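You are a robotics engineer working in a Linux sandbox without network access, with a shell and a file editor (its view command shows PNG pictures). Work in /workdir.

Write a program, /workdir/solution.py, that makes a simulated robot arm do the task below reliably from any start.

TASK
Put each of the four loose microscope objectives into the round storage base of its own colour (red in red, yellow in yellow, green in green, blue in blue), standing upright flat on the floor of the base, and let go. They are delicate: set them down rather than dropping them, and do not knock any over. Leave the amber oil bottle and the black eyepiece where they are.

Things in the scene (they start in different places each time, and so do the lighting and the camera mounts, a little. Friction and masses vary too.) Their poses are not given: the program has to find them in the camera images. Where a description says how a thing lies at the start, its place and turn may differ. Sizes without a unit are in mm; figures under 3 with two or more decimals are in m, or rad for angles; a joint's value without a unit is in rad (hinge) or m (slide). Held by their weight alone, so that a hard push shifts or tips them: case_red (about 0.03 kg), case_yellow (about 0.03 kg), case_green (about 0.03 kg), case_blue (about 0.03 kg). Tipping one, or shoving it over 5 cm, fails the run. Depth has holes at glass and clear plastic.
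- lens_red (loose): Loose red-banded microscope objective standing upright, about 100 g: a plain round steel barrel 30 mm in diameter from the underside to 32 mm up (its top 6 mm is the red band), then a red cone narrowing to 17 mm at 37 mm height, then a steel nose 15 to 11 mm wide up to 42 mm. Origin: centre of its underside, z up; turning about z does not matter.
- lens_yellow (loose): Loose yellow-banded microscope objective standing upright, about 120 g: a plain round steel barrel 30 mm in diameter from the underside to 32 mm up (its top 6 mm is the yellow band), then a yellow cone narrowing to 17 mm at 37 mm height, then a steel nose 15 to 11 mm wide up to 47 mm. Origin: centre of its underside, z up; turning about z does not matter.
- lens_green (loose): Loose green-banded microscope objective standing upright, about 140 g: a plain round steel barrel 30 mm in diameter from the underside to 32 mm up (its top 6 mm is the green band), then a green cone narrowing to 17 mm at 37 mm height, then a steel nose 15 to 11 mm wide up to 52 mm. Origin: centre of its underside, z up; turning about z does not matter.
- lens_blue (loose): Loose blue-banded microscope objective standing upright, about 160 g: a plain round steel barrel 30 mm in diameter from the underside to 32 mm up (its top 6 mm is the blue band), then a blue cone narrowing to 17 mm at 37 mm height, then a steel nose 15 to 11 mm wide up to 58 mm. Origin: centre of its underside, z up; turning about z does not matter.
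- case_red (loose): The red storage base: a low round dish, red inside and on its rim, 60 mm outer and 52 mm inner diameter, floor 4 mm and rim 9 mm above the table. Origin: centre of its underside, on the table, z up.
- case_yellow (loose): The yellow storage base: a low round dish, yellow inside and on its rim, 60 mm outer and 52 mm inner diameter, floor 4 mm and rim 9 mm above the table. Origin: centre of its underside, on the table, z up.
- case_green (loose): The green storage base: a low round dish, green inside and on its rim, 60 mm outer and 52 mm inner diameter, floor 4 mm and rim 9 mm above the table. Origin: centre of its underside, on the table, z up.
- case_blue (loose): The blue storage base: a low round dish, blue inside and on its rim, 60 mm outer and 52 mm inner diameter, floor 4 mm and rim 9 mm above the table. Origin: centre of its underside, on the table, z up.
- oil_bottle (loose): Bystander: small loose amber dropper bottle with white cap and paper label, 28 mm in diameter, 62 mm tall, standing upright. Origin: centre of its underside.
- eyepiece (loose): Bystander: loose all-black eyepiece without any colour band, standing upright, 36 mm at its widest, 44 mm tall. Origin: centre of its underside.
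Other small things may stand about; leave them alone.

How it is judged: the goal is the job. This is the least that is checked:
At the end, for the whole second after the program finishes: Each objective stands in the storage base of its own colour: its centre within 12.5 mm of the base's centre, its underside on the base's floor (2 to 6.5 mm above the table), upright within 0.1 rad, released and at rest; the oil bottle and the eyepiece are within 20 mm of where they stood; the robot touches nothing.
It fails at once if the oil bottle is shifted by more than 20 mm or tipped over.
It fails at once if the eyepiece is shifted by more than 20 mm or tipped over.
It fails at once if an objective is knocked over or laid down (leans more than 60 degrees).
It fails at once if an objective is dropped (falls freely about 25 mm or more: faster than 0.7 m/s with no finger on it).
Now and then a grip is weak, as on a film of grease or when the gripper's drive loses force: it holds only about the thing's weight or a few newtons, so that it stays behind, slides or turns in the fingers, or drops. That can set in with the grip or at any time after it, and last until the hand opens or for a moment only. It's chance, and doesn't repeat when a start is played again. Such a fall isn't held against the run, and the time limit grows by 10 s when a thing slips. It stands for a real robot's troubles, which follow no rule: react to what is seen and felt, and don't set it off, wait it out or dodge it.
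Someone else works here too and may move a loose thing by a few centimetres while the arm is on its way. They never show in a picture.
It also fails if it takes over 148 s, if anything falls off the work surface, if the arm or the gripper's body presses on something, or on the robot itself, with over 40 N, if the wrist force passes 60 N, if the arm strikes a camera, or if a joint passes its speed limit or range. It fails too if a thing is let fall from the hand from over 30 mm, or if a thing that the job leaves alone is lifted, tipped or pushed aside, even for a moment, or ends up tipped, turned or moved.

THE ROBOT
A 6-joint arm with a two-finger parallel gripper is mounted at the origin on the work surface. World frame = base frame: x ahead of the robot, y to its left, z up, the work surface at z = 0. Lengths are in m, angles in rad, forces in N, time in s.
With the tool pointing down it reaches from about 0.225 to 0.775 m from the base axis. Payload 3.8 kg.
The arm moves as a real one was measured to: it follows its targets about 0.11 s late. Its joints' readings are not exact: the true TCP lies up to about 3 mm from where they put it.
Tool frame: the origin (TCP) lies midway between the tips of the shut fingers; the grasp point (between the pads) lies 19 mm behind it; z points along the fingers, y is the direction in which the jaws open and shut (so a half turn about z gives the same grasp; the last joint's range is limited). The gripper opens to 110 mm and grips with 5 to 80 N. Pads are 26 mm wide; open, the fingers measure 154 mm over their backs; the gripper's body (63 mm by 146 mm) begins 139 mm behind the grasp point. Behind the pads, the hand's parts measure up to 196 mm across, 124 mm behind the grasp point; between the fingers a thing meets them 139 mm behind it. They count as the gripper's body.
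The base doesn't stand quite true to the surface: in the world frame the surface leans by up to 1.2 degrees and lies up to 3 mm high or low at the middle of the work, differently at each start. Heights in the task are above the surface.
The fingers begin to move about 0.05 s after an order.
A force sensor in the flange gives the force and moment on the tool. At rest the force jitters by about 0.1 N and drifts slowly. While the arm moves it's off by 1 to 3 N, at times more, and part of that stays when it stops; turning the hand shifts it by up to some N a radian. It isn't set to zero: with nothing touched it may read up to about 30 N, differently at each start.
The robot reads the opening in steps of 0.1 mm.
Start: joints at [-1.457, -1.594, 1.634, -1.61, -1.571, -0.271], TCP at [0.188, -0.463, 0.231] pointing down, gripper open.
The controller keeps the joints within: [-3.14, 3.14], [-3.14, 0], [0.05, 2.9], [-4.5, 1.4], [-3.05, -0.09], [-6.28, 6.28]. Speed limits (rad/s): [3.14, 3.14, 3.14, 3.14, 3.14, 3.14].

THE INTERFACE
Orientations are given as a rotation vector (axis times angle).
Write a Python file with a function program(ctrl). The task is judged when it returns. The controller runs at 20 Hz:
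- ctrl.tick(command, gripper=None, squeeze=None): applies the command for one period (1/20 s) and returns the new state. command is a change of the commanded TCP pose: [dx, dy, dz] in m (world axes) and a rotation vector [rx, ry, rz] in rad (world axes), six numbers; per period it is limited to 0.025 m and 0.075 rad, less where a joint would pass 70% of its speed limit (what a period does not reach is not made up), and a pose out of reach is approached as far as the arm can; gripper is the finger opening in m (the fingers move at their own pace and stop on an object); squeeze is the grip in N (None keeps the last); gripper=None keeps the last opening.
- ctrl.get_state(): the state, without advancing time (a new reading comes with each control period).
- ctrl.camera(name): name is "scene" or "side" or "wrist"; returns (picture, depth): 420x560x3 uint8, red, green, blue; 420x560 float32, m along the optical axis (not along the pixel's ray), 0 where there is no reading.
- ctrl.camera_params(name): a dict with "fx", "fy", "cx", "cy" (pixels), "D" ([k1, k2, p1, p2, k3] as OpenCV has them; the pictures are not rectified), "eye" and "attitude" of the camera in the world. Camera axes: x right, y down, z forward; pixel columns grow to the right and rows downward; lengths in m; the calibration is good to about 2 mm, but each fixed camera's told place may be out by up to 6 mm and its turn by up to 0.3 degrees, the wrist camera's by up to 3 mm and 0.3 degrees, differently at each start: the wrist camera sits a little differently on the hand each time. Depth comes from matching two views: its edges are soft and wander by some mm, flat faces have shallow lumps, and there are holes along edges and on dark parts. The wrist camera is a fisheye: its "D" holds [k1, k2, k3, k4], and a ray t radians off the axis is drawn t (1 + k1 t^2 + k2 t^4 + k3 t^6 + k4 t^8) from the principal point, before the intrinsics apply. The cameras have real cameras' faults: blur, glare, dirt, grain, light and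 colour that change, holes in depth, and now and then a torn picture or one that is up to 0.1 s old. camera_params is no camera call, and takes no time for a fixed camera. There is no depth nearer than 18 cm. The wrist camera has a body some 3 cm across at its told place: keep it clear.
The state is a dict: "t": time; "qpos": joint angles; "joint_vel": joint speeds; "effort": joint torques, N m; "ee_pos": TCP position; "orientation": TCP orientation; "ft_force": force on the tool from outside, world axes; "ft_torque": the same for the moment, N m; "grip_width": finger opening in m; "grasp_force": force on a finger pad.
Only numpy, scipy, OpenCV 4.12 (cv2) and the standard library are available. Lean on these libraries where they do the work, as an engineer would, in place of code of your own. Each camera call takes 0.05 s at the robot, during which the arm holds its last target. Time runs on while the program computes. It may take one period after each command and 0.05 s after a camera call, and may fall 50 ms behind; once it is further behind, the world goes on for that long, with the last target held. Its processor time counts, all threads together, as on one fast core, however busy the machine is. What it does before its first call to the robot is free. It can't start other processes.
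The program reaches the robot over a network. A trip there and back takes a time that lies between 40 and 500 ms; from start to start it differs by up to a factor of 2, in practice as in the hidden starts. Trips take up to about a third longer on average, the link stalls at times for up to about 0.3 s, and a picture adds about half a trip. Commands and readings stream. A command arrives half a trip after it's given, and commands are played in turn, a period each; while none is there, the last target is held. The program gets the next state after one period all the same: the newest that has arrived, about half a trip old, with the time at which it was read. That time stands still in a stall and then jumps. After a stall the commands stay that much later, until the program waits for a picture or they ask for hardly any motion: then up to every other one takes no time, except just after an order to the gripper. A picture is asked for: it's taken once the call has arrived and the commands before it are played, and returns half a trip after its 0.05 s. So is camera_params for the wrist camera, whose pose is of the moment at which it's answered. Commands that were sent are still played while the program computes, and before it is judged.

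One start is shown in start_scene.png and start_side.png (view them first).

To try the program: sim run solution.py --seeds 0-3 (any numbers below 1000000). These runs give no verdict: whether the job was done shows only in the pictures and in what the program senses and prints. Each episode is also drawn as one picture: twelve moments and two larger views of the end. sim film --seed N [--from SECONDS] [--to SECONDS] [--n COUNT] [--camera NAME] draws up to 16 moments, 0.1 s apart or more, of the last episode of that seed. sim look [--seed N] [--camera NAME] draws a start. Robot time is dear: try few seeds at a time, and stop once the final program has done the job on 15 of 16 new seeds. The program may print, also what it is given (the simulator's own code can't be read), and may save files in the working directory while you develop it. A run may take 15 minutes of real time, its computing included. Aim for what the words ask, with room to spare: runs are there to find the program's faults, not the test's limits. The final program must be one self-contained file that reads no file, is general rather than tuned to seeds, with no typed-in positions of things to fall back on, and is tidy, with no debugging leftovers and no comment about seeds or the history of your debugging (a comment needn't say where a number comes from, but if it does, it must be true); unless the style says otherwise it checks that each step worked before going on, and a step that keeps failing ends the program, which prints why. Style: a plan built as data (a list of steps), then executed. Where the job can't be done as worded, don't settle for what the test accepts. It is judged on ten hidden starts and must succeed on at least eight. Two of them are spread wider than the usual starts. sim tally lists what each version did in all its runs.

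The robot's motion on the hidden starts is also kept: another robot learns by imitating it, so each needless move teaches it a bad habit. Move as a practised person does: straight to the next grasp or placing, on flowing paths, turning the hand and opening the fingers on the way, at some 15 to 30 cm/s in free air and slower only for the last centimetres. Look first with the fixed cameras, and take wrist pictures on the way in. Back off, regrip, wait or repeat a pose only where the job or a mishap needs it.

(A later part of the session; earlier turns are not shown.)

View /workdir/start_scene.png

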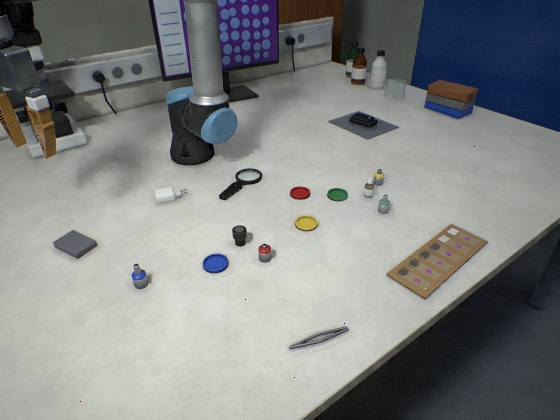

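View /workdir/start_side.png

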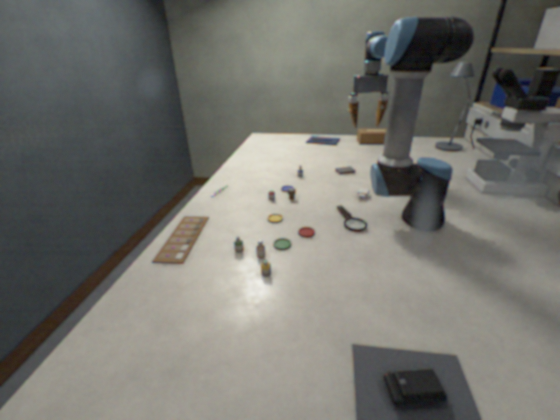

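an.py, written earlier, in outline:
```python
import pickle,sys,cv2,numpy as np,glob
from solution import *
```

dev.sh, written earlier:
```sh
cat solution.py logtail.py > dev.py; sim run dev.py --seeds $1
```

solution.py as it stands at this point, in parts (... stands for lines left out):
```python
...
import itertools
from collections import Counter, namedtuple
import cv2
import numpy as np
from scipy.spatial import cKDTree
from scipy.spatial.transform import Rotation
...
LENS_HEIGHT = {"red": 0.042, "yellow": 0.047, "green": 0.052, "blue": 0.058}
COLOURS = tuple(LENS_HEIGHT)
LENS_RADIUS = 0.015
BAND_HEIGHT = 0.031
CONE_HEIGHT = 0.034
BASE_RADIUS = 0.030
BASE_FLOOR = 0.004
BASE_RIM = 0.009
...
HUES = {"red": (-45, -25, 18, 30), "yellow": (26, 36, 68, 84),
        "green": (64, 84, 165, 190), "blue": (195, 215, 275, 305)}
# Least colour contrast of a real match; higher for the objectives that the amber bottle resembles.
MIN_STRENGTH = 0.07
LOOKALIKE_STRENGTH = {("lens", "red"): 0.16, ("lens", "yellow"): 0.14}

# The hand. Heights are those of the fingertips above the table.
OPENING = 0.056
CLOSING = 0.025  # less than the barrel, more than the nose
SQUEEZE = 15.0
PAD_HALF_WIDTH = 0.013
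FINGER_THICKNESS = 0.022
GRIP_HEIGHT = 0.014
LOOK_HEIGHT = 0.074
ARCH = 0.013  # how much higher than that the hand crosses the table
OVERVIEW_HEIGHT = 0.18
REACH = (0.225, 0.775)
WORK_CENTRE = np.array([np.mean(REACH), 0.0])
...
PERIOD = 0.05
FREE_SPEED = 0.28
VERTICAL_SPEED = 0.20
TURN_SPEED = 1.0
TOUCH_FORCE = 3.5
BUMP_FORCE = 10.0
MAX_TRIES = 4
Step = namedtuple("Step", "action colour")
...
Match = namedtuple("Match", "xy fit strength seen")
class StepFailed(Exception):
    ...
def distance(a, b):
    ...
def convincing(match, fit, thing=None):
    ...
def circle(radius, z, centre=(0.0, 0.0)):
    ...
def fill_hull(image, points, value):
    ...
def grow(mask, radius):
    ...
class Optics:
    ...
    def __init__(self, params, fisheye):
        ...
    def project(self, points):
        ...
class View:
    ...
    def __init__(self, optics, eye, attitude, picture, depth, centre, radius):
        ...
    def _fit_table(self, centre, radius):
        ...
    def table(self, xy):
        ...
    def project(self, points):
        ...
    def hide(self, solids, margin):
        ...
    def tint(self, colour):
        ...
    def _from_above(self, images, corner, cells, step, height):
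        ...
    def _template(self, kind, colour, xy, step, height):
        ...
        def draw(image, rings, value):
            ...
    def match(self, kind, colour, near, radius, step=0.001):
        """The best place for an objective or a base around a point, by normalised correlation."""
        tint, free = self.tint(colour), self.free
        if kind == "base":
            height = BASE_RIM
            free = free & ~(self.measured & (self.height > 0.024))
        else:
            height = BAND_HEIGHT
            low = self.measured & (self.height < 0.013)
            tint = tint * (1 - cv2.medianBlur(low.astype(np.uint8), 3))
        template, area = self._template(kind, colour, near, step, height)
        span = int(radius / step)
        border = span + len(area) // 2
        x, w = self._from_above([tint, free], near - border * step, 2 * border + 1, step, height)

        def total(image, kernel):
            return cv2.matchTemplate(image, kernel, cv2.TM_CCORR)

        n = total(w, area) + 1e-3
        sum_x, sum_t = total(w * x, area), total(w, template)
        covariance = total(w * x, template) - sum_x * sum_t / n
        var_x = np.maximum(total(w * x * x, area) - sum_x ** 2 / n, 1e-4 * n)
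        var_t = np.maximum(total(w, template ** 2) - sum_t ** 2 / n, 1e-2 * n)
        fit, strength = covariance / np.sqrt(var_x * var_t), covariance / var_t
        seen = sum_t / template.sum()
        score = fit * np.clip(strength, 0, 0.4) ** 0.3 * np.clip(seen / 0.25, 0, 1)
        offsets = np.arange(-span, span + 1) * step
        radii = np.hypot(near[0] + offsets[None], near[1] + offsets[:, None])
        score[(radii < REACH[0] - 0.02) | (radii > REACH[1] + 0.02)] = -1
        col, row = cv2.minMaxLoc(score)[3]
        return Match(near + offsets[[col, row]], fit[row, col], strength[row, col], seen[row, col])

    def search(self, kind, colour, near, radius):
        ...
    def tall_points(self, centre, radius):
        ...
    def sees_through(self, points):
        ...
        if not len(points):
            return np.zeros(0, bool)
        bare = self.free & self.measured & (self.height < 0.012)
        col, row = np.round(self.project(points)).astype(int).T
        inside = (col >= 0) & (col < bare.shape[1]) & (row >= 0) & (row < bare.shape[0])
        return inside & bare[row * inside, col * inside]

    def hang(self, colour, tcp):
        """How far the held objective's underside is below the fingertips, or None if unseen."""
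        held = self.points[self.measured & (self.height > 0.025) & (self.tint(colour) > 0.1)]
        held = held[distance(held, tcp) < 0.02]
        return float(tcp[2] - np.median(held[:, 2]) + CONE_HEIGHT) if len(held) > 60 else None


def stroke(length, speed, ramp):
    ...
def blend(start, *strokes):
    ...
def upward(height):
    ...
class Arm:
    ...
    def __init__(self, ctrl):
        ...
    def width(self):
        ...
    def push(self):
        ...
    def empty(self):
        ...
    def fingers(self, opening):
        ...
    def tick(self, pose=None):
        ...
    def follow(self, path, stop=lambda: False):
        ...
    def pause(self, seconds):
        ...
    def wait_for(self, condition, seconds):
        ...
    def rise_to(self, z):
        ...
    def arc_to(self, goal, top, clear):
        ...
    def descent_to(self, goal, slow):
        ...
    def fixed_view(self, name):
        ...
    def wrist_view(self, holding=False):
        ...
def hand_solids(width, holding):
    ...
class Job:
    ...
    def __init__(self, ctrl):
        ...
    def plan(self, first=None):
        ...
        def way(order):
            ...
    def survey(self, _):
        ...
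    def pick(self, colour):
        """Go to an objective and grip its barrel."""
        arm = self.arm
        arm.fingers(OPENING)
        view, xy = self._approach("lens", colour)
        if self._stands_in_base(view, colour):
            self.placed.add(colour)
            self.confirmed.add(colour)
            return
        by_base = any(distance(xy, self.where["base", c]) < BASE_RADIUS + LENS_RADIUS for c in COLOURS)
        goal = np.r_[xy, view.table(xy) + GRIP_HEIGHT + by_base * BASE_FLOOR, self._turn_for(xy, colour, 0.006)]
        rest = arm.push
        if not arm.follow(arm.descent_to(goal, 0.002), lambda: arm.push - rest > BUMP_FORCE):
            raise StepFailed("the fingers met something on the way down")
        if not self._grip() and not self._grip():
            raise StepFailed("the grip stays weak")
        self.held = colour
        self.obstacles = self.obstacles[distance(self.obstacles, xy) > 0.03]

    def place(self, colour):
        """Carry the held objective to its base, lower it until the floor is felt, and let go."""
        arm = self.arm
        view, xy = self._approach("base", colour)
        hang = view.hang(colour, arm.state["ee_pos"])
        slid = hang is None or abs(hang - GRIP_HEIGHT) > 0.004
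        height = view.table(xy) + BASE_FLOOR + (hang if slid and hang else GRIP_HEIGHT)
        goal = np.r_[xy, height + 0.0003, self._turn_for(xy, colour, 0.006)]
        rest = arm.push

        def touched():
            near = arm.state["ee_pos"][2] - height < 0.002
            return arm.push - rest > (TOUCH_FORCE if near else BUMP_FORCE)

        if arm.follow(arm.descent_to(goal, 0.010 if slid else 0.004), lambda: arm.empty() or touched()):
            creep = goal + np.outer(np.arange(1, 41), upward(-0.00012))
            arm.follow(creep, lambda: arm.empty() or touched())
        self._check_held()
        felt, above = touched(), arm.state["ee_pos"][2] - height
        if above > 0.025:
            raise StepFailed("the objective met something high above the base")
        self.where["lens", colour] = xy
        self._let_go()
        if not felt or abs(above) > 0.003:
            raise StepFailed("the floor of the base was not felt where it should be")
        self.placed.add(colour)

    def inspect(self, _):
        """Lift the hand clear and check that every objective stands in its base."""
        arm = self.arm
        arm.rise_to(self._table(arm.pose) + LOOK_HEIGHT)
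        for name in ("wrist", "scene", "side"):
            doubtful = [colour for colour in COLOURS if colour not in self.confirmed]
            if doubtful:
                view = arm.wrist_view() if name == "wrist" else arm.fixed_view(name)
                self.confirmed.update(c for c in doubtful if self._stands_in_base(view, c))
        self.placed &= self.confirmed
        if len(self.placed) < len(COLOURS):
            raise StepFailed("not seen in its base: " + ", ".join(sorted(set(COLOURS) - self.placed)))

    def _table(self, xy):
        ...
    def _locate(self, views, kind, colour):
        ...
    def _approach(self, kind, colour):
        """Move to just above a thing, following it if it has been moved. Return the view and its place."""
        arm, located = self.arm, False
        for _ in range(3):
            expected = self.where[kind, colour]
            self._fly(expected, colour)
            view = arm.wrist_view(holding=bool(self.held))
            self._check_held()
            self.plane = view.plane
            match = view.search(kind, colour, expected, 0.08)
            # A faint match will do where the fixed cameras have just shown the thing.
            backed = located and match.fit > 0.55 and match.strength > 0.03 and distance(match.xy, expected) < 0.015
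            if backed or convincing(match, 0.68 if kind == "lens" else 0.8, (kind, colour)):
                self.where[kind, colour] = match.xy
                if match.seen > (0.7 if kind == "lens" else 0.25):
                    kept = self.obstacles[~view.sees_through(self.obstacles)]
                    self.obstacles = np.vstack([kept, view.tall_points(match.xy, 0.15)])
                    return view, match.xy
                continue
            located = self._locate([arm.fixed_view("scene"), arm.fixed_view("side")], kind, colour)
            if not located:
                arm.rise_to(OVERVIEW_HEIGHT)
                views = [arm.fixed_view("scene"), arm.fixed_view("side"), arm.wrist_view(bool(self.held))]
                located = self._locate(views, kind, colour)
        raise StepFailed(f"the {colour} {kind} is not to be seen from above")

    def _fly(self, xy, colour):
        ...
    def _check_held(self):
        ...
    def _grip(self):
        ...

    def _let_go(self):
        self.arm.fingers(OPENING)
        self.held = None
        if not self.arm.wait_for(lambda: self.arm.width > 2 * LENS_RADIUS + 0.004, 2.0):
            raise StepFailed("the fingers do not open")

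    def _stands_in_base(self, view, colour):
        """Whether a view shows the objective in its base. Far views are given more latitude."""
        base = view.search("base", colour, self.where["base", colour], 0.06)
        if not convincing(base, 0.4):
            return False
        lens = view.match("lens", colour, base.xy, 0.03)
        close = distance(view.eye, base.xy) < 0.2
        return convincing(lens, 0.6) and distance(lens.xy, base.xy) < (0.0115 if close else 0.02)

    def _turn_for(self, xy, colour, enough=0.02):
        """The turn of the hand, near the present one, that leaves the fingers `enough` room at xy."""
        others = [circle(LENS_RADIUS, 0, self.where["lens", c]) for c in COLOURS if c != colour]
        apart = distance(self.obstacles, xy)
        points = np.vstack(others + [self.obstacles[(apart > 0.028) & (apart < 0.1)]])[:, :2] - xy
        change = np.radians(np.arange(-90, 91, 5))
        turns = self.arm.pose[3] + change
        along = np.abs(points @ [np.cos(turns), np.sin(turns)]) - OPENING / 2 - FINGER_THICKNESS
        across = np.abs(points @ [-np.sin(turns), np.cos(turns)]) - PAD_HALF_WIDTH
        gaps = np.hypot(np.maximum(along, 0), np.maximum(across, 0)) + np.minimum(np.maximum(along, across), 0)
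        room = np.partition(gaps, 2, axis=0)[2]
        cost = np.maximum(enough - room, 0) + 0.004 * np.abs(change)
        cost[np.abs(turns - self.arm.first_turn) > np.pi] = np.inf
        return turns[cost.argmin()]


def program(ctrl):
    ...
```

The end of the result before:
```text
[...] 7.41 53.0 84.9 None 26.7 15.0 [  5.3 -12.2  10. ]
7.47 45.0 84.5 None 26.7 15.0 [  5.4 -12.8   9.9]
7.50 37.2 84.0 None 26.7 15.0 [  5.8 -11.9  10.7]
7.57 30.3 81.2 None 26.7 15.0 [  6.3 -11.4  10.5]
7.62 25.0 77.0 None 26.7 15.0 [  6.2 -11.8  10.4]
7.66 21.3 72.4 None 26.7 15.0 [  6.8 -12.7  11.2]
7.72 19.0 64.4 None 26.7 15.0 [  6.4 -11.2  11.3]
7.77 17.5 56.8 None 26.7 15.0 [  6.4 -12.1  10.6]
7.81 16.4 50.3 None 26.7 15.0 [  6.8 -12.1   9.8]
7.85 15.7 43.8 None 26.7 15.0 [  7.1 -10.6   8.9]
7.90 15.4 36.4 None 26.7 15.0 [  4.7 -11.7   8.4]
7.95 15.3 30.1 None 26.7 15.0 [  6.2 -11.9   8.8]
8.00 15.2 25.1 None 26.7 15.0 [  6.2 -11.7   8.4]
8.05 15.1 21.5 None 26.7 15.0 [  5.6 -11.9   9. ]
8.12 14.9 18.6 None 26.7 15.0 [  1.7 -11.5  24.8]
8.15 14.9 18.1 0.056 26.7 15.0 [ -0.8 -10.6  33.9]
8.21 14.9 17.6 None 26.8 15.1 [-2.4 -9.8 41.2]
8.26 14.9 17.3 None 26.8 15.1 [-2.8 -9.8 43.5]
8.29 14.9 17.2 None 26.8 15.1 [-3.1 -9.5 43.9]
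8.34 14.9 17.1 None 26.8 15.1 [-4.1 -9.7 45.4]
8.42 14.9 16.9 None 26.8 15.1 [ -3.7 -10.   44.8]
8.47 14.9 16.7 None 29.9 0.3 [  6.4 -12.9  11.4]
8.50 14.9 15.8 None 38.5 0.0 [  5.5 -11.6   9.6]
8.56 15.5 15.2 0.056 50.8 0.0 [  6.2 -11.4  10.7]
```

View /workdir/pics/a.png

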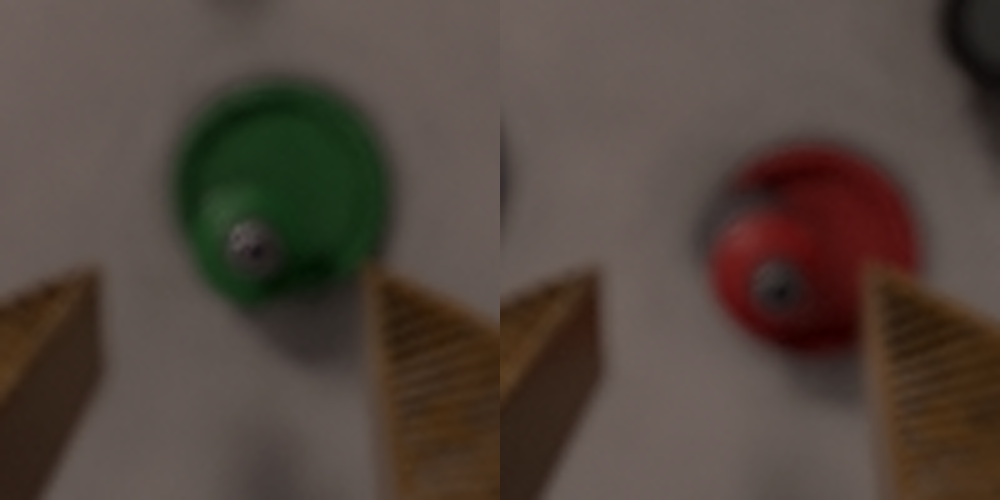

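```bash
cd /workdir; python3 - <<'E'
s=open('solution.py').read()
def rep(a,b):
    global s
    assert s.count(a)==1,a
    s=s.replace(a,b)
rep('SQUEEZE = 15.0','SQUEEZE = 12.0')
a=s.index('    def _stands_in_base');b=s.index('    def _turn_for')
s=s[:a]+'''    def _centred_in_base(self, view, colour, xy):
        """Whether an objective seen at xy is too near its base's centre to be leaning on the rim."""
        if distance(xy, self.where["base", colour]) > 0.08:
            return False
        base = view.match("base", colour, xy, 0.03)
        if not convincing(base, 0.85):
            return False
        self.where["base", colour] = base.xy
        return distance(xy, base.xy) < 0.005

    def _base_is_filled(self, view, colour):
        """Whether a view shows something tall of the base's own colour standing in it."""
        base = view.search("base", colour, self.where["base", colour], 0.06)
        band = view.coloured_points(colour)
        return convincing(base, 0.4) and np.sum(distance(band, base.xy) < 0.02) >= 8

'''+s[b:]
rep('self._stands_in_base(view, colour)','self._centred_in_base(view, colour, xy)')
rep('self._stands_in_base(view, c)','self._base_is_filled(view, c)')
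rep('''    def hang(self''','''    def coloured_points(self, colour):
        """Points of a colour that lie well above any base: an objective's band and cone."""
        return self.points[self.measured & (self.height > 0.022) & (self.tint(colour) > MIN_STRENGTH)]

    def hang(self''')
rep('''        held = self.points[self.measured & (self.height > 0.025) & (self.tint(colour) > 0.1)]
''','''        held = self.coloured_points(colour)
''')
rep('''        slid = hang is None or abs(hang - GRIP_HEIGHT) > 0.004
        height = view.table(xy) + BASE_FLOOR + (hang if slid and hang else GRIP_HEIGHT)
''','''        as_gripped = hang is not None and -0.003 < hang - GRIP_HEIGHT < 0.0015
        height = view.table(xy) + BASE_FLOOR + (GRIP_HEIGHT if as_gripped or hang is None else hang + 0.001)
''')
rep('0.010 if slid else 0.004','0.004 if as_gripped else 0.010')
rep('np.arange(1, 41), upward(-0.00012)','np.arange(1, 41), upward(-0.00013)')
open('solution.py','w').write(s)
E
python3 - <<'E'
from an import *
# filled-base counts over all logs: first views (must be empty) and last views (should be full)
for f in sorted(glob.glob('data/log*')):
    V=list(views(pickle.load(open(f,'rb'))))
    B={c:V[0][1].search('base',c,WORK_CENTRE,.55).xy for c in COLOURS}
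    def cnt(v):
        o=[]
        for c in COLOURS:
            b=v.search('base',c,B[c],.06);o.append(int(np.sum(distance(v.coloured_points(c),b.xy)<.02)) if convincing(b,.4) else -1)
        return o
    hs=[]
    for n,v,st in V:
        if n=='wrist' and st['grip_width']<.03: hs.append(max(round((v.hang(c,st['ee_pos']) or 0)*1e3,1) for c in COLOURS))
    print(f[-9:],*[cnt(v) for n,v,_ in V[:3]],'|',*[f'{n[:2]}{cnt(v)}' for n,v,_ in V[-2:]],hs)
E
cat solution.py logtail.py inject.py > dev.py; sim run dev.py --seeds 25; sh dev.sh 40
```

```text
_3165.pkl [0, 0, 0, 0] [0, 0, 0, 0] [0, 0, -1, -1] | sc[110, 67, 42, 67] si[16, 0, 31, 87] [12.9, 12.7, 12.6, 12.6]
_4590.pkl [0, 0, 0, 0] [0, 0, 0, 0] [-1, -1, -1, -1] | wr[395, 150, 166, 369] wr[387, 140, 31, 375] [13.0, 13.2, 14.0, 12.9]
_4589.pkl [0, 0, 0, 0] [0, 0, 0, 0] [0, -1, 0, 0] | wr[-1, 377, -1, -1] sc[98, 108, 52, 83] [14.5, 13.5, 14.5, 14.4]
_7232.pkl [0, 0, 0, 0] [0, 0, 0, 0] [0, -1, -1, -1] | wr[252, 214, -1, 359] sc[99, 297, 34, 198] [14.2, 14.5, 15.2, 14.1]
_7235.pkl [0, 0, 0, 0] [0, 0, 0, 0] [-1, 0, 0, -1] | wr[384, 0, 0, -1] sc[73, 103, 92, 55] [14.0, 12.9, 13.2, 13.4]
_7234.pkl [0, 0, 0, 0] [0, 0, 0, 0] [-1, -1, 0, -1] | sc[83, 46, 88, 13] si[24, 50, 4, 60] [12.6, 12.9, 13.0, 13.1]
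_7231.pkl [0, 0, 0, 0] [0, 0, 0, 0] [-1, -1, -1, -1] | wr[380, 178, 353, -1] sc[46, 119, -1, 78] [13.4, 12.8, 12.7, 12.4]
12437.pkl [0, 0, 0, 0] [0, 0, 0, 0] [5, 0, 0, 0] | wr[126, 428, 407, 110] sc[64, 98, 133, 86] [13.2, 12.5, 13.1, 12.4, 13.9, 13.4]
17826.pkl [0, 0, 0, 0] [0, 0, 0, 0] [0, 0, -1, 0] | wr[-1, 0, 408, 417] sc[55, 0, 81, 45] [13.3, 13.9, 13.1]
19126.pkl [0, 0, 0, 0] [0, 0, 0, 0] [-1, 0, 0, -1] | wr[434, 0, -1, 426] sc[49, -1, 113, 103] [17.2, 12.7, 12.7, 15.4]
20478.pkl [0, 0, 0, 0] [0, 0, 0, 0] [0, -1, 0, 0] | si[15, 60, -1, 51] wr[-1, -1, 386, 436] [13.4, 13.4, 13.1, 13.7]
21917.pkl [0, 0, 0, 0] [0, 0, 0, 0] [-1, -1, -1, -1] | wr[213, 388, 168, 95] wr[212, 434, 179, 420] [14.0, 13.5, 13.6, 14.0, 14.0]
seed 25: ran (51.23 s, 0.59 s of it while the program computed)
  peaks (forces smoothed over 0.04 s; joint_speed as a share of its limit): {'wrist_N': 22.87, 'joint_speed': 0.23}
  printed:
       cam scene
       cam side
      lens green 2.875 [ 0.44  -0.409] f0.93 s0.31 v1.00 [0.001 0.006] 
    4.8 s: place green failed: the objective slipped out of the fingers
      lens green 5.925 [ 0.437 -0.409] f0.93 s0.31 v1.00 [-0.003  0.   ] 
      base green 10.725 [ 0.513 -0.011] f0.98 s0.38 v0.51 [-0.006  0.012] 0.014342408793031253
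    12.2 s: place green failed: the floor of the base was not felt where it should be
      lens green 13.45 [0.516 0.001] f0.90 s0.40 v1.00 [ 0.003 -0.005] 
      base green 15.875 [ 0.516 -0.008] f0.98 s0.38 v0.50 [0.001 0.001] 0.011594449093825399
      lens yellow 19.4333 [ 0.495 -0.147] f0.94 s0.52 v1.00 [-0.001  0.007] 
      base yellow 22.8 [0.642 0.095] f0.97 s0.47 v0.26 [-0.004  0.012] 0.019206054304929207
    26.3 s: place yellow failed: the floor of the base was not felt where it should be
      lens yellow 27.5917 [0.648 0.1  ] f0.76 s0.47 v1.00 [-0.011  0.005] 
      base yellow 30.025 [0.641 0.097] f0.98 s0.51 v0.47 [0.001 0.   ] 0.010048478051240345
      lens red 34.8 [ 0.558 -0.385] f0.96 s0.60 v1.00 [0.001 0.006] 
      base red 40.425 [0.454 0.207] f0.99 s0.61 v0.45 [-0.009  0.015] 0.013818515163970896
      lens blue 43.8333 [0.534 0.318] f0.93 s0.44 v1.00 [-0.001  0.013] 
      base blue 46.85 [0.578 0.216] f0.93 s0.37 v0.25 [-0.007  0.012] 0.013605857503632399
    49.7 s: all four objectives stand in their bases.
    /workdir/data/log_1799227371_23366.pkl
seed 25 drawn, picture: /workdir/pics/film_15_25.png
1 run
seed 40: ran (32.46 s, 0.92 s of it while the program computed)
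  peaks (forces smoothed over 0.04 s; joint_speed as a share of its limit): {'wrist_N': 9.57, 'joint_speed': 0.31}
  printed:
       cam scene
       cam side
      lens yellow 4.4083 [0.374 0.219] f0.96 s0.46 v1.00 [0.002 0.001] 
      base yellow 8.1 [ 0.435 -0.151] f0.99 s0.53 v0.52 [-0.004 -0.001] 0.01680001329787885
      lens blue 12.025 [0.579 0.058] f0.92 s0.40 v1.00 [0.004 0.004] 
      base blue 14.7083 [ 0.519 -0.011] f0.98 s0.47 v0.63 [ 0.004 -0.005] 0.013040249096732473
      lens red 18.0083 [0.553 0.147] f0.97 s0.53 v1.00 [ 0.001 -0.002] 
      base red 20.725 [0.467 0.223] f0.99 s0.56 v0.46 [-0.004  0.002] 0.013264845323797639
      lens green 23.9333 [0.563 0.251] f0.91 s0.24 v1.00 [0.002 0.004] 
      base green 27.75 [ 0.585 -0.167] f0.98 s0.33 v0.53 [-0.001 -0.001] 0.013692860063878612
       cam scene
    31.0 s: all four objectives stand in their bases.
    /workdir/data/log_1799227428_24821.pkl
seed 40 drawn, picture: /workdir/pics/film_16_40.png
1 run
```

```bash
cd /workdir; python3 - <<'E'
import pickle,glob,numpy as np,itertools
for f in sorted(glob.glob('data/log*'))[1:]:
    L=pickle.load(open(f,'rb'));o=[]
    for k,g in itertools.groupby([s for _,_,s in L['ticks']],key=lambda s:s['grip_width']<.0305):
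        if k:
            g=list(g)[3:-2]
            if g:
                w=np.array([s['grip_width'] for s in g])*1e3;F=np.array([s['grasp_force'] for s in g])
                o.append('%.1f'%w[0] if np.ptp(w)<.15 else '[%.1f-%.1f F%.0f-%.0f]'%(w.min(),w.max(),F.min(),F.max()))
    print(f[-9:],*o)
E
sed -i 's/np.clip(seen \/ 0.25, 0, 1)/np.clip(seen \/ 0.2, 0, 1)/; s/(0.7 if kind == "lens" else 0.25)/(0.7 if kind == "lens" else 0.2)/' solution.py; cat solution.py
```

```text
_4590.pkl 27.5 27.5 27.5 27.5
_4589.pkl [25.0-27.4 F0-15] 26.5 26.5 26.5 26.5
_7232.pkl 27.5 27.5 27.5 27.5
_7235.pkl 27.6 27.6 27.6 27.6
_7234.pkl 27.5 [25.0-27.6 F0-15] 26.8 26.7 26.7
_7231.pkl 27.5 [25.0-28.7 F0-15] 27.0 27.0 27.0
12437.pkl 27.5 27.5 27.5 27.5
17826.pkl 27.6 [25.0-28.7 F0-15] 27.1 27.1
19126.pkl [26.7-27.8 F8-15] 27.1 27.1 [26.8-27.7 F8-15]
20478.pkl 27.5 27.5 27.5 27.5
21917.pkl 27.5 27.5 27.5 27.5
23366.pkl [25.0-27.6 F0-12] [27.1-27.3 F12-12] 27.6 [26.4-27.3 F12-12] [27.9-28.2 F11-12] 27.1 27.1
24821.pkl [27.1-27.7 F8-12] 27.3 27.3 27.4
"""Put four microscope objectives into the storage bases of their own colours.

The fixed cameras give a first map of the table, from which the plan (a list of steps) is
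built. Each grasp and each placing is aimed with one wrist picture taken on the way in, and the
objective is set down by touch. Lengths are in m, angles in rad, forces in N.
"""
import itertools
from collections import Counter, namedtuple

import cv2
import numpy as np
from scipy.spatial import cKDTree
from scipy.spatial.transform import Rotation

cv2.setNumThreads(1)

# The things.
LENS_HEIGHT = {"red": 0.042, "yellow": 0.047, "green": 0.052, "blue": 0.058}
COLOURS = tuple(LENS_HEIGHT)
LENS_RADIUS = 0.015
BAND_HEIGHT = 0.031
CONE_HEIGHT = 0.034
BASE_RADIUS = 0.030
BASE_FLOOR = 0.004
BASE_RIM = 0.009
# Hue in degrees at which each colour begins to count, counts fully (from, to), and ends.
HUES = {"red": (-45, -25, 18, 30), "yellow": (26, 36, 68, 84),
        "green": (64, 84, 165, 190), "blue": (195, 215, 275, 305)}
# Least colour contrast of a real match; higher for the objectives that the amber bottle resembles.
MIN_STRENGTH = 0.07
LOOKALIKE_STRENGTH = {("lens", "red"): 0.16, ("lens", "yellow"): 0.14}

# The hand. Heights are those of the fingertips above the table.
OPENING = 0.056
CLOSING = 0.025  # less than the barrel, more than the nose
SQUEEZE = 12.0
PAD_HALF_WIDTH = 0.013
FINGER_THICKNESS = 0.022
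GRIP_HEIGHT = 0.014
LOOK_HEIGHT = 0.074
ARCH = 0.013  # how much higher than that the hand crosses the table
OVERVIEW_HEIGHT = 0.18
REACH = (0.225, 0.775)
WORK_CENTRE = np.array([np.mean(REACH), 0.0])

# Motion.
PERIOD = 0.05
FREE_SPEED = 0.28
VERTICAL_SPEED = 0.20
TURN_SPEED = 1.0
TOUCH_FORCE = 3.5
BUMP_FORCE = 10.0
MAX_TRIES = 4

Step = namedtuple("Step", "action colour")
# fit: correlation with the outline; strength: colour contrast; seen: share of it that is in view.
Match = namedtuple("Match", "xy fit strength seen")


class StepFailed(Exception):
    """A step did not work; the message says why."""


def distance(a, b):
    """Distance along the table between points, or between many points and one."""
    return np.linalg.norm(np.asarray(a)[..., :2] - np.asarray(b)[..., :2], axis=-1)


def convincing(match, fit, thing=None):
    strength = LOOKALIKE_STRENGTH.get(thing, MIN_STRENGTH)
    return match.fit > fit and match.strength > strength and match.seen > 0.15


def circle(radius, z, centre=(0.0, 0.0)):
    a = np.linspace(0, 2 * np.pi, 32, endpoint=False)
    return np.c_[centre[0] + radius * np.cos(a), centre[1] + radius * np.sin(a), np.full(32, z)]


def fill_hull(image, points, value):
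    hull = cv2.convexHull(np.round(points * 16).astype(np.int32))
    cv2.fillConvexPoly(image, hull, value, shift=4)


def grow(mask, radius):
    disc = cv2.getStructuringElement(cv2.MORPH_ELLIPSE, (2 * radius + 1, 2 * radius + 1))
    return cv2.dilate(mask.astype(np.uint8), disc) > 0


class Optics:
    """A camera's intrinsics, with the ray of every pixel."""

    def __init__(self, params, fisheye):
        self.model = cv2.fisheye if fisheye else cv2
        self.K = np.array([[params["fx"], 0, params["cx"]], [0, params["fy"], params["cy"]], [0, 0, 1]])
        self.D = np.asarray(params["D"], float)
        pixels = np.dstack(np.meshgrid(np.arange(0.0, 560, 2), np.arange(0.0, 420, 2)))
        rays = self.model.undistortPoints(pixels.reshape(-1, 1, 2), self.K, self.D)
        rays = np.clip(rays, -5, 5).reshape(pixels.shape).astype(np.float32)
        rays = cv2.warpAffine(rays, np.eye(2, 3) * 2, (560, 420), borderMode=cv2.BORDER_REPLICATE)
        self.rays = np.dstack([rays, np.ones((420, 560), np.float32)])

    def project(self, points):
        zero = np.zeros(3)
        return self.model.projectPoints(points.reshape(-1, 1, 3), zero, zero, self.K, self.D)[0][:, 0]


class View:
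    """One picture, with the table plane, and the height and colour of every pixel."""

    def __init__(self, optics, eye, attitude, picture, depth, centre, radius):
        self.optics, self.eye, self.R = optics, np.asarray(eye, float), attitude.as_matrix()
        self.picture = picture
        self.points = cv2.transform(optics.rays * depth[..., None], np.c_[self.R, self.eye])
        self.measured = depth > 0
        self.free = np.ones(depth.shape, bool)
        self.plane = self._fit_table(centre, radius)
        a, b, c = self.plane
        self.height = cv2.transform(self.points, np.array([[-a, -b, 1, -c]]))
        self._chroma = self._hue = None

    def _fit_table(self, centre, radius):
        p = self.points[::4, ::4][self.measured[::4, ::4]].astype(float)
        p = p[(np.abs(p[:, 2]) < 0.035) & (np.linalg.norm(p[:, :2] - centre, axis=1) < radius)]
        if len(p) < 100:
            raise StepFailed("the table does not show in the depth picture")
        design = np.c_[p[:, :2], np.ones(len(p))]
        keep = np.ones(len(p), bool)
        for _ in range(5):
            plane = np.linalg.lstsq(design[keep], p[keep, 2], rcond=None)[0]
            error = np.abs(p[:, 2] - design @ plane)
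            keep = error <= 3 * np.median(error)
        return plane

    def table(self, xy):
        return float(self.plane @ [xy[0], xy[1], 1])

    def project(self, points):
        return self.optics.project((points - self.eye) @ self.R)

    def hide(self, solids, margin):
        """Leave out the pixels covered by convex solids, each given as world points."""
        mask = np.zeros(self.free.shape, np.uint8)
        for solid in solids:
            fill_hull(mask, self.project(solid), 1)
        self.free &= ~grow(mask, margin)

    def tint(self, colour):
        """How strongly each pixel shows the colour, with the table around it taken as white."""
        if self._hue is None:
            small = self.picture[4::8, 4::8].copy()
            free = self.free[4::8, 4::8]
            flat = (self.measured & (np.abs(self.height) < 0.01))[4::8, 4::8]
            small[~free] = np.median(small[free & flat], axis=0)
            white = cv2.resize(cv2.medianBlur(small, 13).astype(np.float32), self.free.shape[::-1])
            ratio = cv2.GaussianBlur(self.picture.astype(np.float32), (0, 0), 0.7) / (white + 1)
            r, g, b = cv2.split(ratio)
            chroma, hue = cv2.cartToPolar(r - 0.5 * (g + b), 0.866 * (g - b), angleInDegrees=True)
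            self._chroma = chroma / (0.4 + 0.6 * cv2.max(r, cv2.max(g, b)))
            self._hue = (hue / 2).astype(np.uint8)
        weight = np.interp(2.0 * np.arange(256) + 1, HUES[colour], (0, 1, 1, 0), period=360)
        return self._chroma * cv2.LUT(self._hue, weight.astype(np.float32))

    def _from_above(self, images, corner, cells, step, height):
        """Resample images onto a square grid that lies at a height above the table."""
        a, b, _ = self.plane
        origin = np.r_[corner, self.table(corner) + height] - self.eye
        to_camera = self.R.T @ np.c_[[step, 0, a * step], [0, step, b * step], origin]
        maps = self.optics.model.initUndistortRectifyMap(
            self.optics.K, self.optics.D, np.linalg.inv(to_camera), np.eye(3), (cells, cells), cv2.CV_32FC1)
        return [cv2.remap(image.astype(np.float32), *maps, cv2.INTER_LINEAR) for image in images]

    def _template(self, kind, colour, xy, step, height):
        """The thing's coloured outline on that grid, and the area over which it is compared."""
        half, fine = int(0.05 / step), 3
        eye = self.eye - np.r_[xy, self.table(xy)]

        def draw(image, rings, value):
            p = np.vstack([circle(*ring) for ring in rings])
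            flat = eye[:2] + (p[:, :2] - eye[:2]) * (eye[2] - height) / (eye[2] - p[:, 2:])
            fill_hull(image, (flat / step + half + 0.5) * fine - 0.5, value)

        size = 2 * half + 1
        coloured, body = np.zeros((2, size * fine, size * fine), np.float32)
        if kind == "base":
            draw(coloured, [(BASE_RADIUS, BASE_RIM)], 1)
            body = coloured
        else:
            draw(body, [(LENS_RADIUS, 0), (LENS_RADIUS, 0.032), (0.0085, 0.037)], 1)
            draw(coloured, [(LENS_RADIUS, 0.026), (LENS_RADIUS, 0.032), (0.0085, 0.037)], 1)
            draw(coloured, [(0.0075, 0.037), (0.0055, LENS_HEIGHT[colour])], 0)
        coloured, body = (cv2.resize(m, (size, size), interpolation=cv2.INTER_AREA) for m in (coloured, body))
        area = grow(body > 0.5, int(0.010 / step)).astype(np.float32)
        return cv2.GaussianBlur(coloured, (0, 0), 0.0015 / step) * area, area

    def match(self, kind, colour, near, radius, step=0.001):
        """The best place for an objective or a base around a point, by normalised correlation."""
        tint, free = self.tint(colour), self.free
        if kind == "base":
            height = BASE_RIM
            free = free & ~(self.measured & (self.height > 0.024))
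        else:
            height = BAND_HEIGHT
            low = self.measured & (self.height < 0.013)
            tint = tint * (1 - cv2.medianBlur(low.astype(np.uint8), 3))
        template, area = self._template(kind, colour, near, step, height)
        span = int(radius / step)
        border = span + len(area) // 2
        x, w = self._from_above([tint, free], near - border * step, 2 * border + 1, step, height)

        def total(image, kernel):
            return cv2.matchTemplate(image, kernel, cv2.TM_CCORR)

        n = total(w, area) + 1e-3
        sum_x, sum_t = total(w * x, area), total(w, template)
        covariance = total(w * x, template) - sum_x * sum_t / n
        var_x = np.maximum(total(w * x * x, area) - sum_x ** 2 / n, 1e-4 * n)
        var_t = np.maximum(total(w, template ** 2) - sum_t ** 2 / n, 1e-2 * n)
        fit, strength = covariance / np.sqrt(var_x * var_t), covariance / var_t
        seen = sum_t / template.sum()
        score = fit * np.clip(strength, 0, 0.4) ** 0.3 * np.clip(seen / 0.2, 0, 1)
        offsets = np.arange(-span, span + 1) * step
        radii = np.hypot(near[0] + offsets[None], near[1] + offsets[:, None])
        score[(radii < REACH[0] - 0.02) | (radii > REACH[1] + 0.02)] = -1
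        col, row = cv2.minMaxLoc(score)[3]
        return Match(near + offsets[[col, row]], fit[row, col], strength[row, col], seen[row, col])

    def search(self, kind, colour, near, radius):
        """A coarse match over a wide area, then a fine one."""
        coarse = self.match(kind, colour, near, radius, step=0.005 if radius > 0.2 else 0.003)
        return self.match(kind, colour, coarse.xy, 0.010)

    def tall_points(self, centre, radius):
        """Points on things that stand high enough to meet a finger, less the strays of soft edges."""
        tall = self.free & self.measured & (self.height > 0.018) & (self.height < 0.08)
        points = self.points[tall].astype(float)
        points = points[distance(points, centre) < radius]
        eighth_nearest = cKDTree(points[:, :2]).query(points[:, :2], [8])[0][:, 0]
        return points[eighth_nearest < 0.005]

    def sees_through(self, points):
        """For each point, whether the picture shows bare table behind it."""
        if not len(points):
            return np.zeros(0, bool)
        bare = self.free & self.measured & (self.height < 0.012)
        col, row = np.round(self.project(points)).astype(int).T
        inside = (col >= 0) & (col < bare.shape[1]) & (row >= 0) & (row < bare.shape[0])
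        return inside & bare[row * inside, col * inside]

    def coloured_points(self, colour):
        """Points of a colour that lie well above any base: an objective's band and cone."""
        return self.points[self.measured & (self.height > 0.022) & (self.tint(colour) > MIN_STRENGTH)]

    def hang(self, colour, tcp):
        """How far the held objective's underside is below the fingertips, or None if unseen."""
        held = self.coloured_points(colour)
        held = held[distance(held, tcp) < 0.02]
        return float(tcp[2] - np.median(held[:, 2]) + CONE_HEIGHT) if len(held) > 60 else None


def stroke(length, speed, ramp):
    """Progress from 0 to 1, one value a period, at a top speed reached smoothly in `ramp` s."""
    cruise = max(abs(length) / speed / PERIOD, 1.0)
    pace = np.convolve(np.clip(cruise - np.arange(np.ceil(cruise)), 0, 1),
                       np.hanning(round(ramp / PERIOD) + 2)[1:-1])
    return np.cumsum(pace) / pace.sum()


def blend(start, *strokes):
    """Add overlapping strokes, each (first period, progress, change of pose), into one path."""
    path = np.tile(start, (max(first + len(progress) for first, progress, _ in strokes), 1))
    for first, progress, change in strokes:
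        path[first:] += np.outer(np.pad(progress, (0, len(path) - first - len(progress)), "edge"), change)
    return path


def upward(height):
    return np.array([0, 0, height, 0])


class Arm:
    """The robot with its tool pointing down. A pose is x, y, z and the turn about the vertical."""

    def __init__(self, ctrl):
        self.ctrl = ctrl
        self.params = params = {name: ctrl.camera_params(name) for name in ("scene", "side", "wrist")}
        self.optics = {name: Optics(p, name == "wrist") for name, p in params.items()}
        self.state = ctrl.get_state()
        tool = Rotation.from_rotvec(self.state["orientation"])
        self.wrist_eye = tool.inv().apply(params["wrist"]["eye"] - self.state["ee_pos"])
        self.wrist_attitude = tool.inv() * Rotation.from_rotvec(params["wrist"]["attitude"])
        jaw = tool.apply([0, 1, 0])
        self.pose = np.r_[self.state["ee_pos"], np.arctan2(jaw[1], jaw[0])]
        self.first_turn = self.pose[3]
        self.order = None
        self.emptied_at = self.pose[:3]

    @property
    def width(self):
        return self.state["grip_width"]

    @property
    def push(self):
        """The upward force on the tool, with the sensor's unknown offset."""
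        return self.state["ft_force"][2]

    def empty(self):
        """Whether the fingers have shut as far as ordered with nothing between them."""
        return self.width < CLOSING + 0.001 and self.state["grasp_force"] < 0.5

    def fingers(self, opening):
        """Order a finger opening; it goes out with the next command."""
        self.order = opening

    def tick(self, pose=None):
        pose = self.pose if pose is None else pose
        change, was_empty = pose - self.pose, self.empty()
        self.state = self.ctrl.tick(np.r_[change[:3], 0, 0, change[3]], gripper=self.order,
                                    squeeze=None if self.order is None else SQUEEZE)
< truncated lines 332-377 >
...                     (max(first + len(travel) - len(sink) + 1, 0), sink, upward(goal[2] - top))]
        strokes.append((first, travel, across))
        # Bend the way outward where it would pass too near the robot's own axis.
        line = start[:2] + np.outer(travel, across[:2])
        radii = np.linalg.norm(line, axis=1)
        bulge = min(REACH[0] + 0.06, radii[0], radii[-1]) - radii.min()
        if bulge > 0:
            outward = line[radii.argmin()] / radii.min()
            strokes.append((first, np.sin(np.pi * travel), np.r_[bulge * outward, 0, 0]))
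        return blend(start, *strokes)

    def descent_to(self, goal, slow):
        """A path that lines up while still high, then goes straight down, the last `slow` m gently."""
        start, across = self.pose, (goal - self.pose) * [1, 1, 0, 1]
        length = max(distance(start, goal), abs(across[3]) * VERTICAL_SPEED / TURN_SPEED)
        line_up = stroke(length, VERTICAL_SPEED, 0.25)
        first = int(np.sum((1 - line_up) * length > 0.008))
        fast = stroke(start[2] - goal[2] - slow, 0.16, 0.35)
        return blend(start, (0, line_up, across), (first, fast, upward(goal[2] + slow - start[2])),
                     (first + len(fast) - 4, stroke(slow, 0.02, 0.15), upward(-slow)))

    def fixed_view(self, name):
        p = self.params[name]
        view = View(self.optics[name], p["eye"], Rotation.from_rotvec(p["attitude"]),
                    *self.ctrl.camera(name), WORK_CENTRE, 0.35)
        self.state = self.ctrl.get_state()
        return view

    def wrist_view(self, holding=False):
        """A wrist picture, with the hand and what it holds masked out."""
        self.pause(0.1)
        picture, depth = self.ctrl.camera("wrist")
        self.state = self.ctrl.get_state()
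        tcp, tool = self.state["ee_pos"], Rotation.from_rotvec(self.state["orientation"])
        if np.linalg.norm(tcp - self.pose[:3]) > 0.003 and np.abs(self.state["joint_vel"]).max() < 0.005:
            self.pose[:3] = tcp  # the arm has come to rest short of its target
        view = View(self.optics["wrist"], tcp + tool.apply(self.wrist_eye), tool * self.wrist_attitude,
                    picture, depth, tcp[:2], 0.25)
        view.hide([tcp + tool.apply(solid) for solid in hand_solids(self.width, holding)], 3)
        return view


def hand_solids(width, holding):
    """The fingers, the gripper's body and a held objective as convex solids in the tool frame."""
    solids = []
    for side in (-1, 1):
        solids.append([(x, side * (width / 2 + y), -z)
                       for z in np.linspace(0, 0.16, 9)
                       for x in (-PAD_HALF_WIDTH, PAD_HALF_WIDTH) for y in (0, 0.002 + 0.25 * z)])
    for left in np.arange(-0.2, 0.2, 0.04):
        solids.append([(x, y, -0.158) for x in (-0.032, 0.0, 0.05, 0.3) for y in (left, left + 0.04)])
    if holding:
        solids.append(np.vstack([circle(LENS_RADIUS, z) for z in (GRIP_HEIGHT, GRIP_HEIGHT - 0.034)]
                                + [circle(0.008, GRIP_HEIGHT - 0.058)]))
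    return [np.array(solid) for solid in solids]


class Job:
    """The map of the table, and the steps that act on it."""

    def __init__(self, ctrl):
        self.arm = Arm(ctrl)
        self.where = {}
        self.obstacles = np.zeros((0, 3))
        self.plane = None
        self.surveyed = False
        self.held = None
        self.placed = set()
        self.confirmed = set()

    def plan(self, first=None):
        """The steps that remain, in the order that makes the way shortest; `first` goes ahead."""
        if not self.surveyed:
            return [Step("survey", None)]
        steps, start = [], self.arm.pose
        if self.held:
            steps, start = [Step("place", self.held)], self.where["base", self.held]

        def way(order):
            stops = [start] + [self.where["base", colour] for colour in order]
            return sum(distance(stop, self.where["lens", colour]) for stop, colour in zip(stops, order))

        loose = [colour for colour in COLOURS if colour not in self.placed and colour != self.held]
        orders = [order for order in itertools.permutations(loose) if first not in order[1:]]
        for colour in min(orders, key=way):
            steps += [Step("pick", colour), Step("place", colour)]
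        return steps + [Step("inspect", None)]

    def survey(self, _):
        """Find the table, the objectives, the bases and what else stands about."""
        views = [self.arm.fixed_view(name) for name in ("scene", "side")]
        self.plane = np.mean([view.plane for view in views], axis=0)
        missing = [thing for thing in itertools.product(("lens", "base"), COLOURS)
                   if not self._locate(views, *thing)]
        if missing:
            above = np.r_[WORK_CENTRE, OVERVIEW_HEIGHT, self.arm.pose[3]]
            self.arm.follow(self.arm.arc_to(above, above[2], 0))
            views.append(self.arm.wrist_view())
            for kind, colour in missing:
                if not self._locate(views[-1:], kind, colour):
                    raise StepFailed(f"no camera shows the {colour} {kind}")
        points = np.vstack([view.tall_points(WORK_CENTRE, 0.6) for view in views])
        for colour in COLOURS:
            points = points[distance(points, self.where["lens", colour]) > 0.03]
        self.obstacles = points
        self.surveyed = True

    def pick(self, colour):
        """Go to an objective and grip its barrel."""
        arm = self.arm
        arm.fingers(OPENING)
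        view, xy = self._approach("lens", colour)
        if self._centred_in_base(view, colour, xy):
            self.placed.add(colour)
            self.confirmed.add(colour)
            return
        by_base = any(distance(xy, self.where["base", c]) < BASE_RADIUS + LENS_RADIUS for c in COLOURS)
        goal = np.r_[xy, view.table(xy) + GRIP_HEIGHT + by_base * BASE_FLOOR, self._turn_for(xy, colour, 0.006)]
        rest = arm.push
        if not arm.follow(arm.descent_to(goal, 0.002), lambda: arm.push - rest > BUMP_FORCE):
            raise StepFailed("the fingers met something on the way down")
        if not self._grip() and not self._grip():
            raise StepFailed("the grip stays weak")
        self.held = colour
        self.obstacles = self.obstacles[distance(self.obstacles, xy) > 0.03]

    def place(self, colour):
        """Carry the held objective to its base, lower it until the floor is felt, and let go."""
        arm = self.arm
        view, xy = self._approach("base", colour)
        hang = view.hang(colour, arm.state["ee_pos"])
        as_gripped = hang is not None and -0.003 < hang - GRIP_HEIGHT < 0.0015
        height = view.table(xy) + BASE_FLOOR + (GRIP_HEIGHT if as_gripped or hang is None else hang + 0.001)
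        goal = np.r_[xy, height + 0.0003, self._turn_for(xy, colour, 0.006)]
        rest = arm.push

        def touched():
            near = arm.state["ee_pos"][2] - height < 0.002
            return arm.push - rest > (TOUCH_FORCE if near else BUMP_FORCE)

        if arm.follow(arm.descent_to(goal, 0.004 if as_gripped else 0.010), lambda: arm.empty() or touched()):
            creep = goal + np.outer(np.arange(1, 41), upward(-0.00013))
            arm.follow(creep, lambda: arm.empty() or touched())
        self._check_held()
        felt, above = touched(), arm.state["ee_pos"][2] - height
        if above > 0.025:
            raise StepFailed("the objective met something high above the base")
        self.where["lens", colour] = xy
        self._let_go()
        if not felt or abs(above) > 0.003:
            raise StepFailed("the floor of the base was not felt where it should be")
        self.placed.add(colour)

    def inspect(self, _):
        """Lift the hand clear and check that every objective stands in its base."""
        arm = self.arm
        arm.rise_to(self._table(arm.pose) + LOOK_HEIGHT)
        for name in ("wrist", "scene", "side"):
            doubtful = [colour for colour in COLOURS if colour not in self.confirmed]
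            if doubtful:
                view = arm.wrist_view() if name == "wrist" else arm.fixed_view(name)
                self.confirmed.update(c for c in doubtful if self._base_is_filled(view, c))
        self.placed &= self.confirmed
        if len(self.placed) < len(COLOURS):
            raise StepFailed("not seen in its base: " + ", ".join(sorted(set(COLOURS) - self.placed)))

    def _table(self, xy):
        return float(self.plane @ [xy[0], xy[1], 1])

    def _locate(self, views, kind, colour):
        """Search the whole work area for a thing, and put it on the map if it shows."""
        matches = []
        for view in views:
            matches.append(view.search(kind, colour, WORK_CENTRE, 0.55))
            if convincing(matches[-1], 0.88, (kind, colour)):
                break
        matches = [match for match in matches if convincing(match, 0.7, (kind, colour))]
        if matches:
            self.where[kind, colour] = max(matches, key=lambda m: m.fit * m.strength ** 0.3).xy
        return bool(matches)

    def _approach(self, kind, colour):
        """Move to just above a thing, following it if it has been moved. Return the view and its place."""
        arm, located = self.arm, False
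        for _ in range(3):
            expected = self.where[kind, colour]
            self._fly(expected, colour)
            view = arm.wrist_view(holding=bool(self.held))
            self._check_held()
            self.plane = view.plane
            match = view.search(kind, colour, expected, 0.08)
            # A faint match will do where the fixed cameras have just shown the thing.
            backed = located and match.fit > 0.55 and match.strength > 0.03 and distance(match.xy, expected) < 0.015
            if backed or convincing(match, 0.68 if kind == "lens" else 0.8, (kind, colour)):
                self.where[kind, colour] = match.xy
                if match.seen > (0.7 if kind == "lens" else 0.2):
                    kept = self.obstacles[~view.sees_through(self.obstacles)]
                    self.obstacles = np.vstack([kept, view.tall_points(match.xy, 0.15)])
                    return view, match.xy
                continue
            located = self._locate([arm.fixed_view("scene"), arm.fixed_view("side")], kind, colour)
            if not located:
                arm.rise_to(OVERVIEW_HEIGHT)
                views = [arm.fixed_view("scene"), arm.fixed_view("side"), arm.wrist_view(bool(self.held))]
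                located = self._locate(views, kind, colour)
        raise StepFailed(f"the {colour} {kind} is not to be seen from above")

    def _fly(self, xy, colour):
        arm = self.arm
        load = GRIP_HEIGHT if self.held else 0.0
        goal = np.r_[xy, self._table(xy) + LOOK_HEIGHT + load, self._turn_for(xy, colour)]
        if np.abs(goal - arm.pose).max() > 0.004:
            path = arm.arc_to(goal, goal[2] + ARCH, self._table(arm.pose) + 0.06 + load / 2)
            arm.follow(path, lambda: self.held and arm.empty())
        self._check_held()

    def _check_held(self):
        """If the objective has slipped out, note where it will be and give up the step."""
        if self.held and self.arm.empty():
            self.where["lens", self.held] = self.arm.emptied_at[:2]
            self.held = None
            raise StepFailed("the objective slipped out of the fingers")

    def _grip(self):
        """Shut the fingers on the barrel. If the grip is weak, open them again and return False."""
        arm = self.arm
        arm.fingers(CLOSING)
        arm.wait_for(lambda: arm.empty() or arm.state["grasp_force"] > 0.5, 2.0)
        firm = not arm.empty() and arm.wait_for(lambda: arm.state["grasp_force"] > 0.6 * SQUEEZE, 0.5)
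        if arm.empty() or arm.width > 2 * LENS_RADIUS + 0.002:
            why = f"the fingers stopped at {arm.width * 1000:.0f} mm, not on the barrel"
            self._let_go()
            raise StepFailed(why)
        if not firm:
            self._let_go()
        return firm

    def _let_go(self):
        self.arm.fingers(OPENING)
        self.held = None
        if not self.arm.wait_for(lambda: self.arm.width > 2 * LENS_RADIUS + 0.004, 2.0):
            raise StepFailed("the fingers do not open")

    def _centred_in_base(self, view, colour, xy):
        """Whether an objective seen at xy is too near its base's centre to be leaning on the rim."""
        if distance(xy, self.where["base", colour]) > 0.08:
            return False
        base = view.match("base", colour, xy, 0.03)
        if not convincing(base, 0.85):
            return False
        self.where["base", colour] = base.xy
        return distance(xy, base.xy) < 0.005

    def _base_is_filled(self, view, colour):
        """Whether a view shows something tall of the base's own colour standing in it."""
        base = view.search("base", colour, self.where["base", colour], 0.06)
        band = view.coloured_points(colour)
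        return convincing(base, 0.4) and np.sum(distance(band, base.xy) < 0.02) >= 8

    def _turn_for(self, xy, colour, enough=0.02):
        """The turn of the hand, near the present one, that leaves the fingers `enough` room at xy."""
        others = [circle(LENS_RADIUS, 0, self.where["lens", c]) for c in COLOURS if c != colour]
        apart = distance(self.obstacles, xy)
        points = np.vstack(others + [self.obstacles[(apart > 0.028) & (apart < 0.1)]])[:, :2] - xy
        change = np.radians(np.arange(-90, 91, 5))
        turns = self.arm.pose[3] + change
        along = np.abs(points @ [np.cos(turns), np.sin(turns)]) - OPENING / 2 - FINGER_THICKNESS
        across = np.abs(points @ [-np.sin(turns), np.cos(turns)]) - PAD_HALF_WIDTH
        gaps = np.hypot(np.maximum(along, 0), np.maximum(across, 0)) + np.minimum(np.maximum(along, across), 0)
        room = np.partition(gaps, 2, axis=0)[2]
        cost = np.maximum(enough - room, 0) + 0.004 * np.abs(change)
        cost[np.abs(turns - self.arm.first_turn) > np.pi] = np.inf
        return turns[cost.argmin()]


def program(ctrl):
    """Execute the plan, building it anew after the survey and after any step that goes otherwise."""
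    job = Job(ctrl)
    failures = Counter()
    steps = job.plan()
    while steps:
        step = steps.pop(0)
        label = " ".join(filter(None, step))
        try:
            getattr(job, step.action)(step.colour)
        except StepFailed as why:
            failures[step] += 1
            print(f"{job.arm.state['t']:.1f} s: {label} failed: {why}")
            if failures[step] == MAX_TRIES:
                print(f"Giving up: {label} failed {MAX_TRIES} times.")
                return
            steps = job.plan(first=step.colour)
        else:
            if step.action == "survey" or (step.action == "pick" and not job.held):
                steps = job.plan()
    print(f"{job.arm.state['t']:.1f} s: all four objectives stand in their bases.")
```

```bash
cd /workdir; python3 - <<'E'
s=open('solution.py').read()
def rep(a,b):
    global s
    assert s.count(a)==1,a
    s=s.replace(a,b)
rep('CLOSING = 0.025','CLOSING = 0.024')
rep('def tall_points(self, centre, radius):','def tall_points(self, centre, radius, lowest):')
rep('(self.height > 0.018) &','(self.height > lowest) &')
rep('tall_points(WORK_CENTRE, 0.6)','tall_points(WORK_CENTRE, 0.6, lowest=0.018)')
rep('tall_points(match.xy, 0.15)','tall_points(match.xy, 0.15, lowest=0.012)')
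rep('''        self.held = colour
''','''        self.held = colour
        self.confirmed.clear()
''')
rep('''        self.placed = set()
        self.confirmed = set()
''','''        self.placed = set()  # colours taken to be in their bases
        self.confirmed = set()  # colours seen there since the last grip
''')
rep('is too near its base\'s centre to be leaning on the rim.','is in the middle of its base, and so clear of the rim.')
open('solution.py','w').write(s)
from scipy.spatial import cKDTree;import numpy as np
p=np.zeros((0,2));print(cKDTree(p).query(p,[8])[0][:,0])
E
sim run solution.py --seeds 100-103;sim run solution.py --seeds 104-107
```

```text
[]
seed 100: ran (30.64 s, 0.39 s of it while the program computed)
  peaks (forces smoothed over 0.04 s; joint_speed as a share of its limit): {'wrist_N': 9.4, 'joint_speed': 0.25}
  printed:
    29.2 s: all four objectives stand in their bases.
seed 101: ran (32.03 s, 0.39 s of it while the program computed)
  peaks (forces smoothed over 0.04 s; joint_speed as a share of its limit): {'wrist_N': 8.87, 'joint_speed': 0.24}
  printed:
    4.8 s: place green failed: the objective slipped out of the fingers
    30.7 s: all four objectives stand in their bases.
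seed 102: ran (31.56 s, 0.48 s of it while the program computed)
  peaks (forces smoothed over 0.04 s; joint_speed as a share of its limit): {'wrist_N': 6.89, 'joint_speed': 0.46}; upsets: ['lens_red was moved 26 mm at 2.5 s']
  printed:
    30.2 s: all four objectives stand in their bases.
seed 103: ran (41.53 s, 0.46 s of it while the program computed)
  peaks (forces smoothed over 0.04 s; joint_speed as a share of its limit): {'wrist_N': 10.4, 'joint_speed': 0.24}; upsets: ['lens_red was moved 18 mm at 2.4 s']
  printed:
    18.8 s: place yellow failed: the floor of the base was not felt where it should be
    40.1 s: all four objectives stand in their bases.
seed 100 drawn, picture: /workdir/pics/film_20_100.png
seed 101 drawn, picture: /workdir/pics/film_20_101.png
seed 102 drawn, picture: /workdir/pics/film_20_102.png
seed 103 drawn, picture: /workdir/pics/film_20_103.png
4 run
seed 104: ran (34.53 s, 0.51 s of it while the program computed)
  peaks (forces smoothed over 0.04 s; joint_speed as a share of its limit): {'wrist_N': 8.78, 'joint_speed': 0.24}
  printed:
    33.1 s: all four objectives stand in their bases.
seed 105: ran (42.37 s, 0.55 s of it while the program computed)
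  peaks (forces smoothed over 0.04 s; joint_speed as a share of its limit): {'wrist_N': 7.81, 'joint_speed': 0.26}; upsets: ['lens_red was moved 29 mm at 3.2 s']
  printed:
    17.9 s: place yellow failed: the floor of the base was not felt where it should be
    29.4 s: place blue failed: the objective slipped out of the fingers
    38.0 s: inspect failed: not seen in its base: green
    40.9 s: all four objectives stand in their bases.
seed 106: ran (35.72 s, 0.38 s of it while the program computed)
  peaks (forces smoothed over 0.04 s; joint_speed as a share of its limit): {'wrist_N': 10.11, 'joint_speed': 0.28}
  printed:
    5.9 s: place yellow failed: the objective slipped out of the fingers
    34.3 s: all four objectives stand in their bases.
seed 107: ran (32.89 s, 0.46 s of it while the program computed)
  peaks (forces smoothed over 0.04 s; joint_speed as a share of its limit): {'wrist_N': 7.51, 'joint_speed': 0.27}
  printed:
    11.4 s: place blue failed: the objective slipped out of the fingers
    31.5 s: all four objectives stand in their bases.
seed 104 drawn, picture: /workdir/pics/film_24_104.png
seed 105 drawn, picture: /workdir/pics/film_24_105.png
seed 106 drawn, picture: /workdir/pics/film_24_106.png
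seed 107 drawn, picture: /workdir/pics/film_24_107.png
4 run
```

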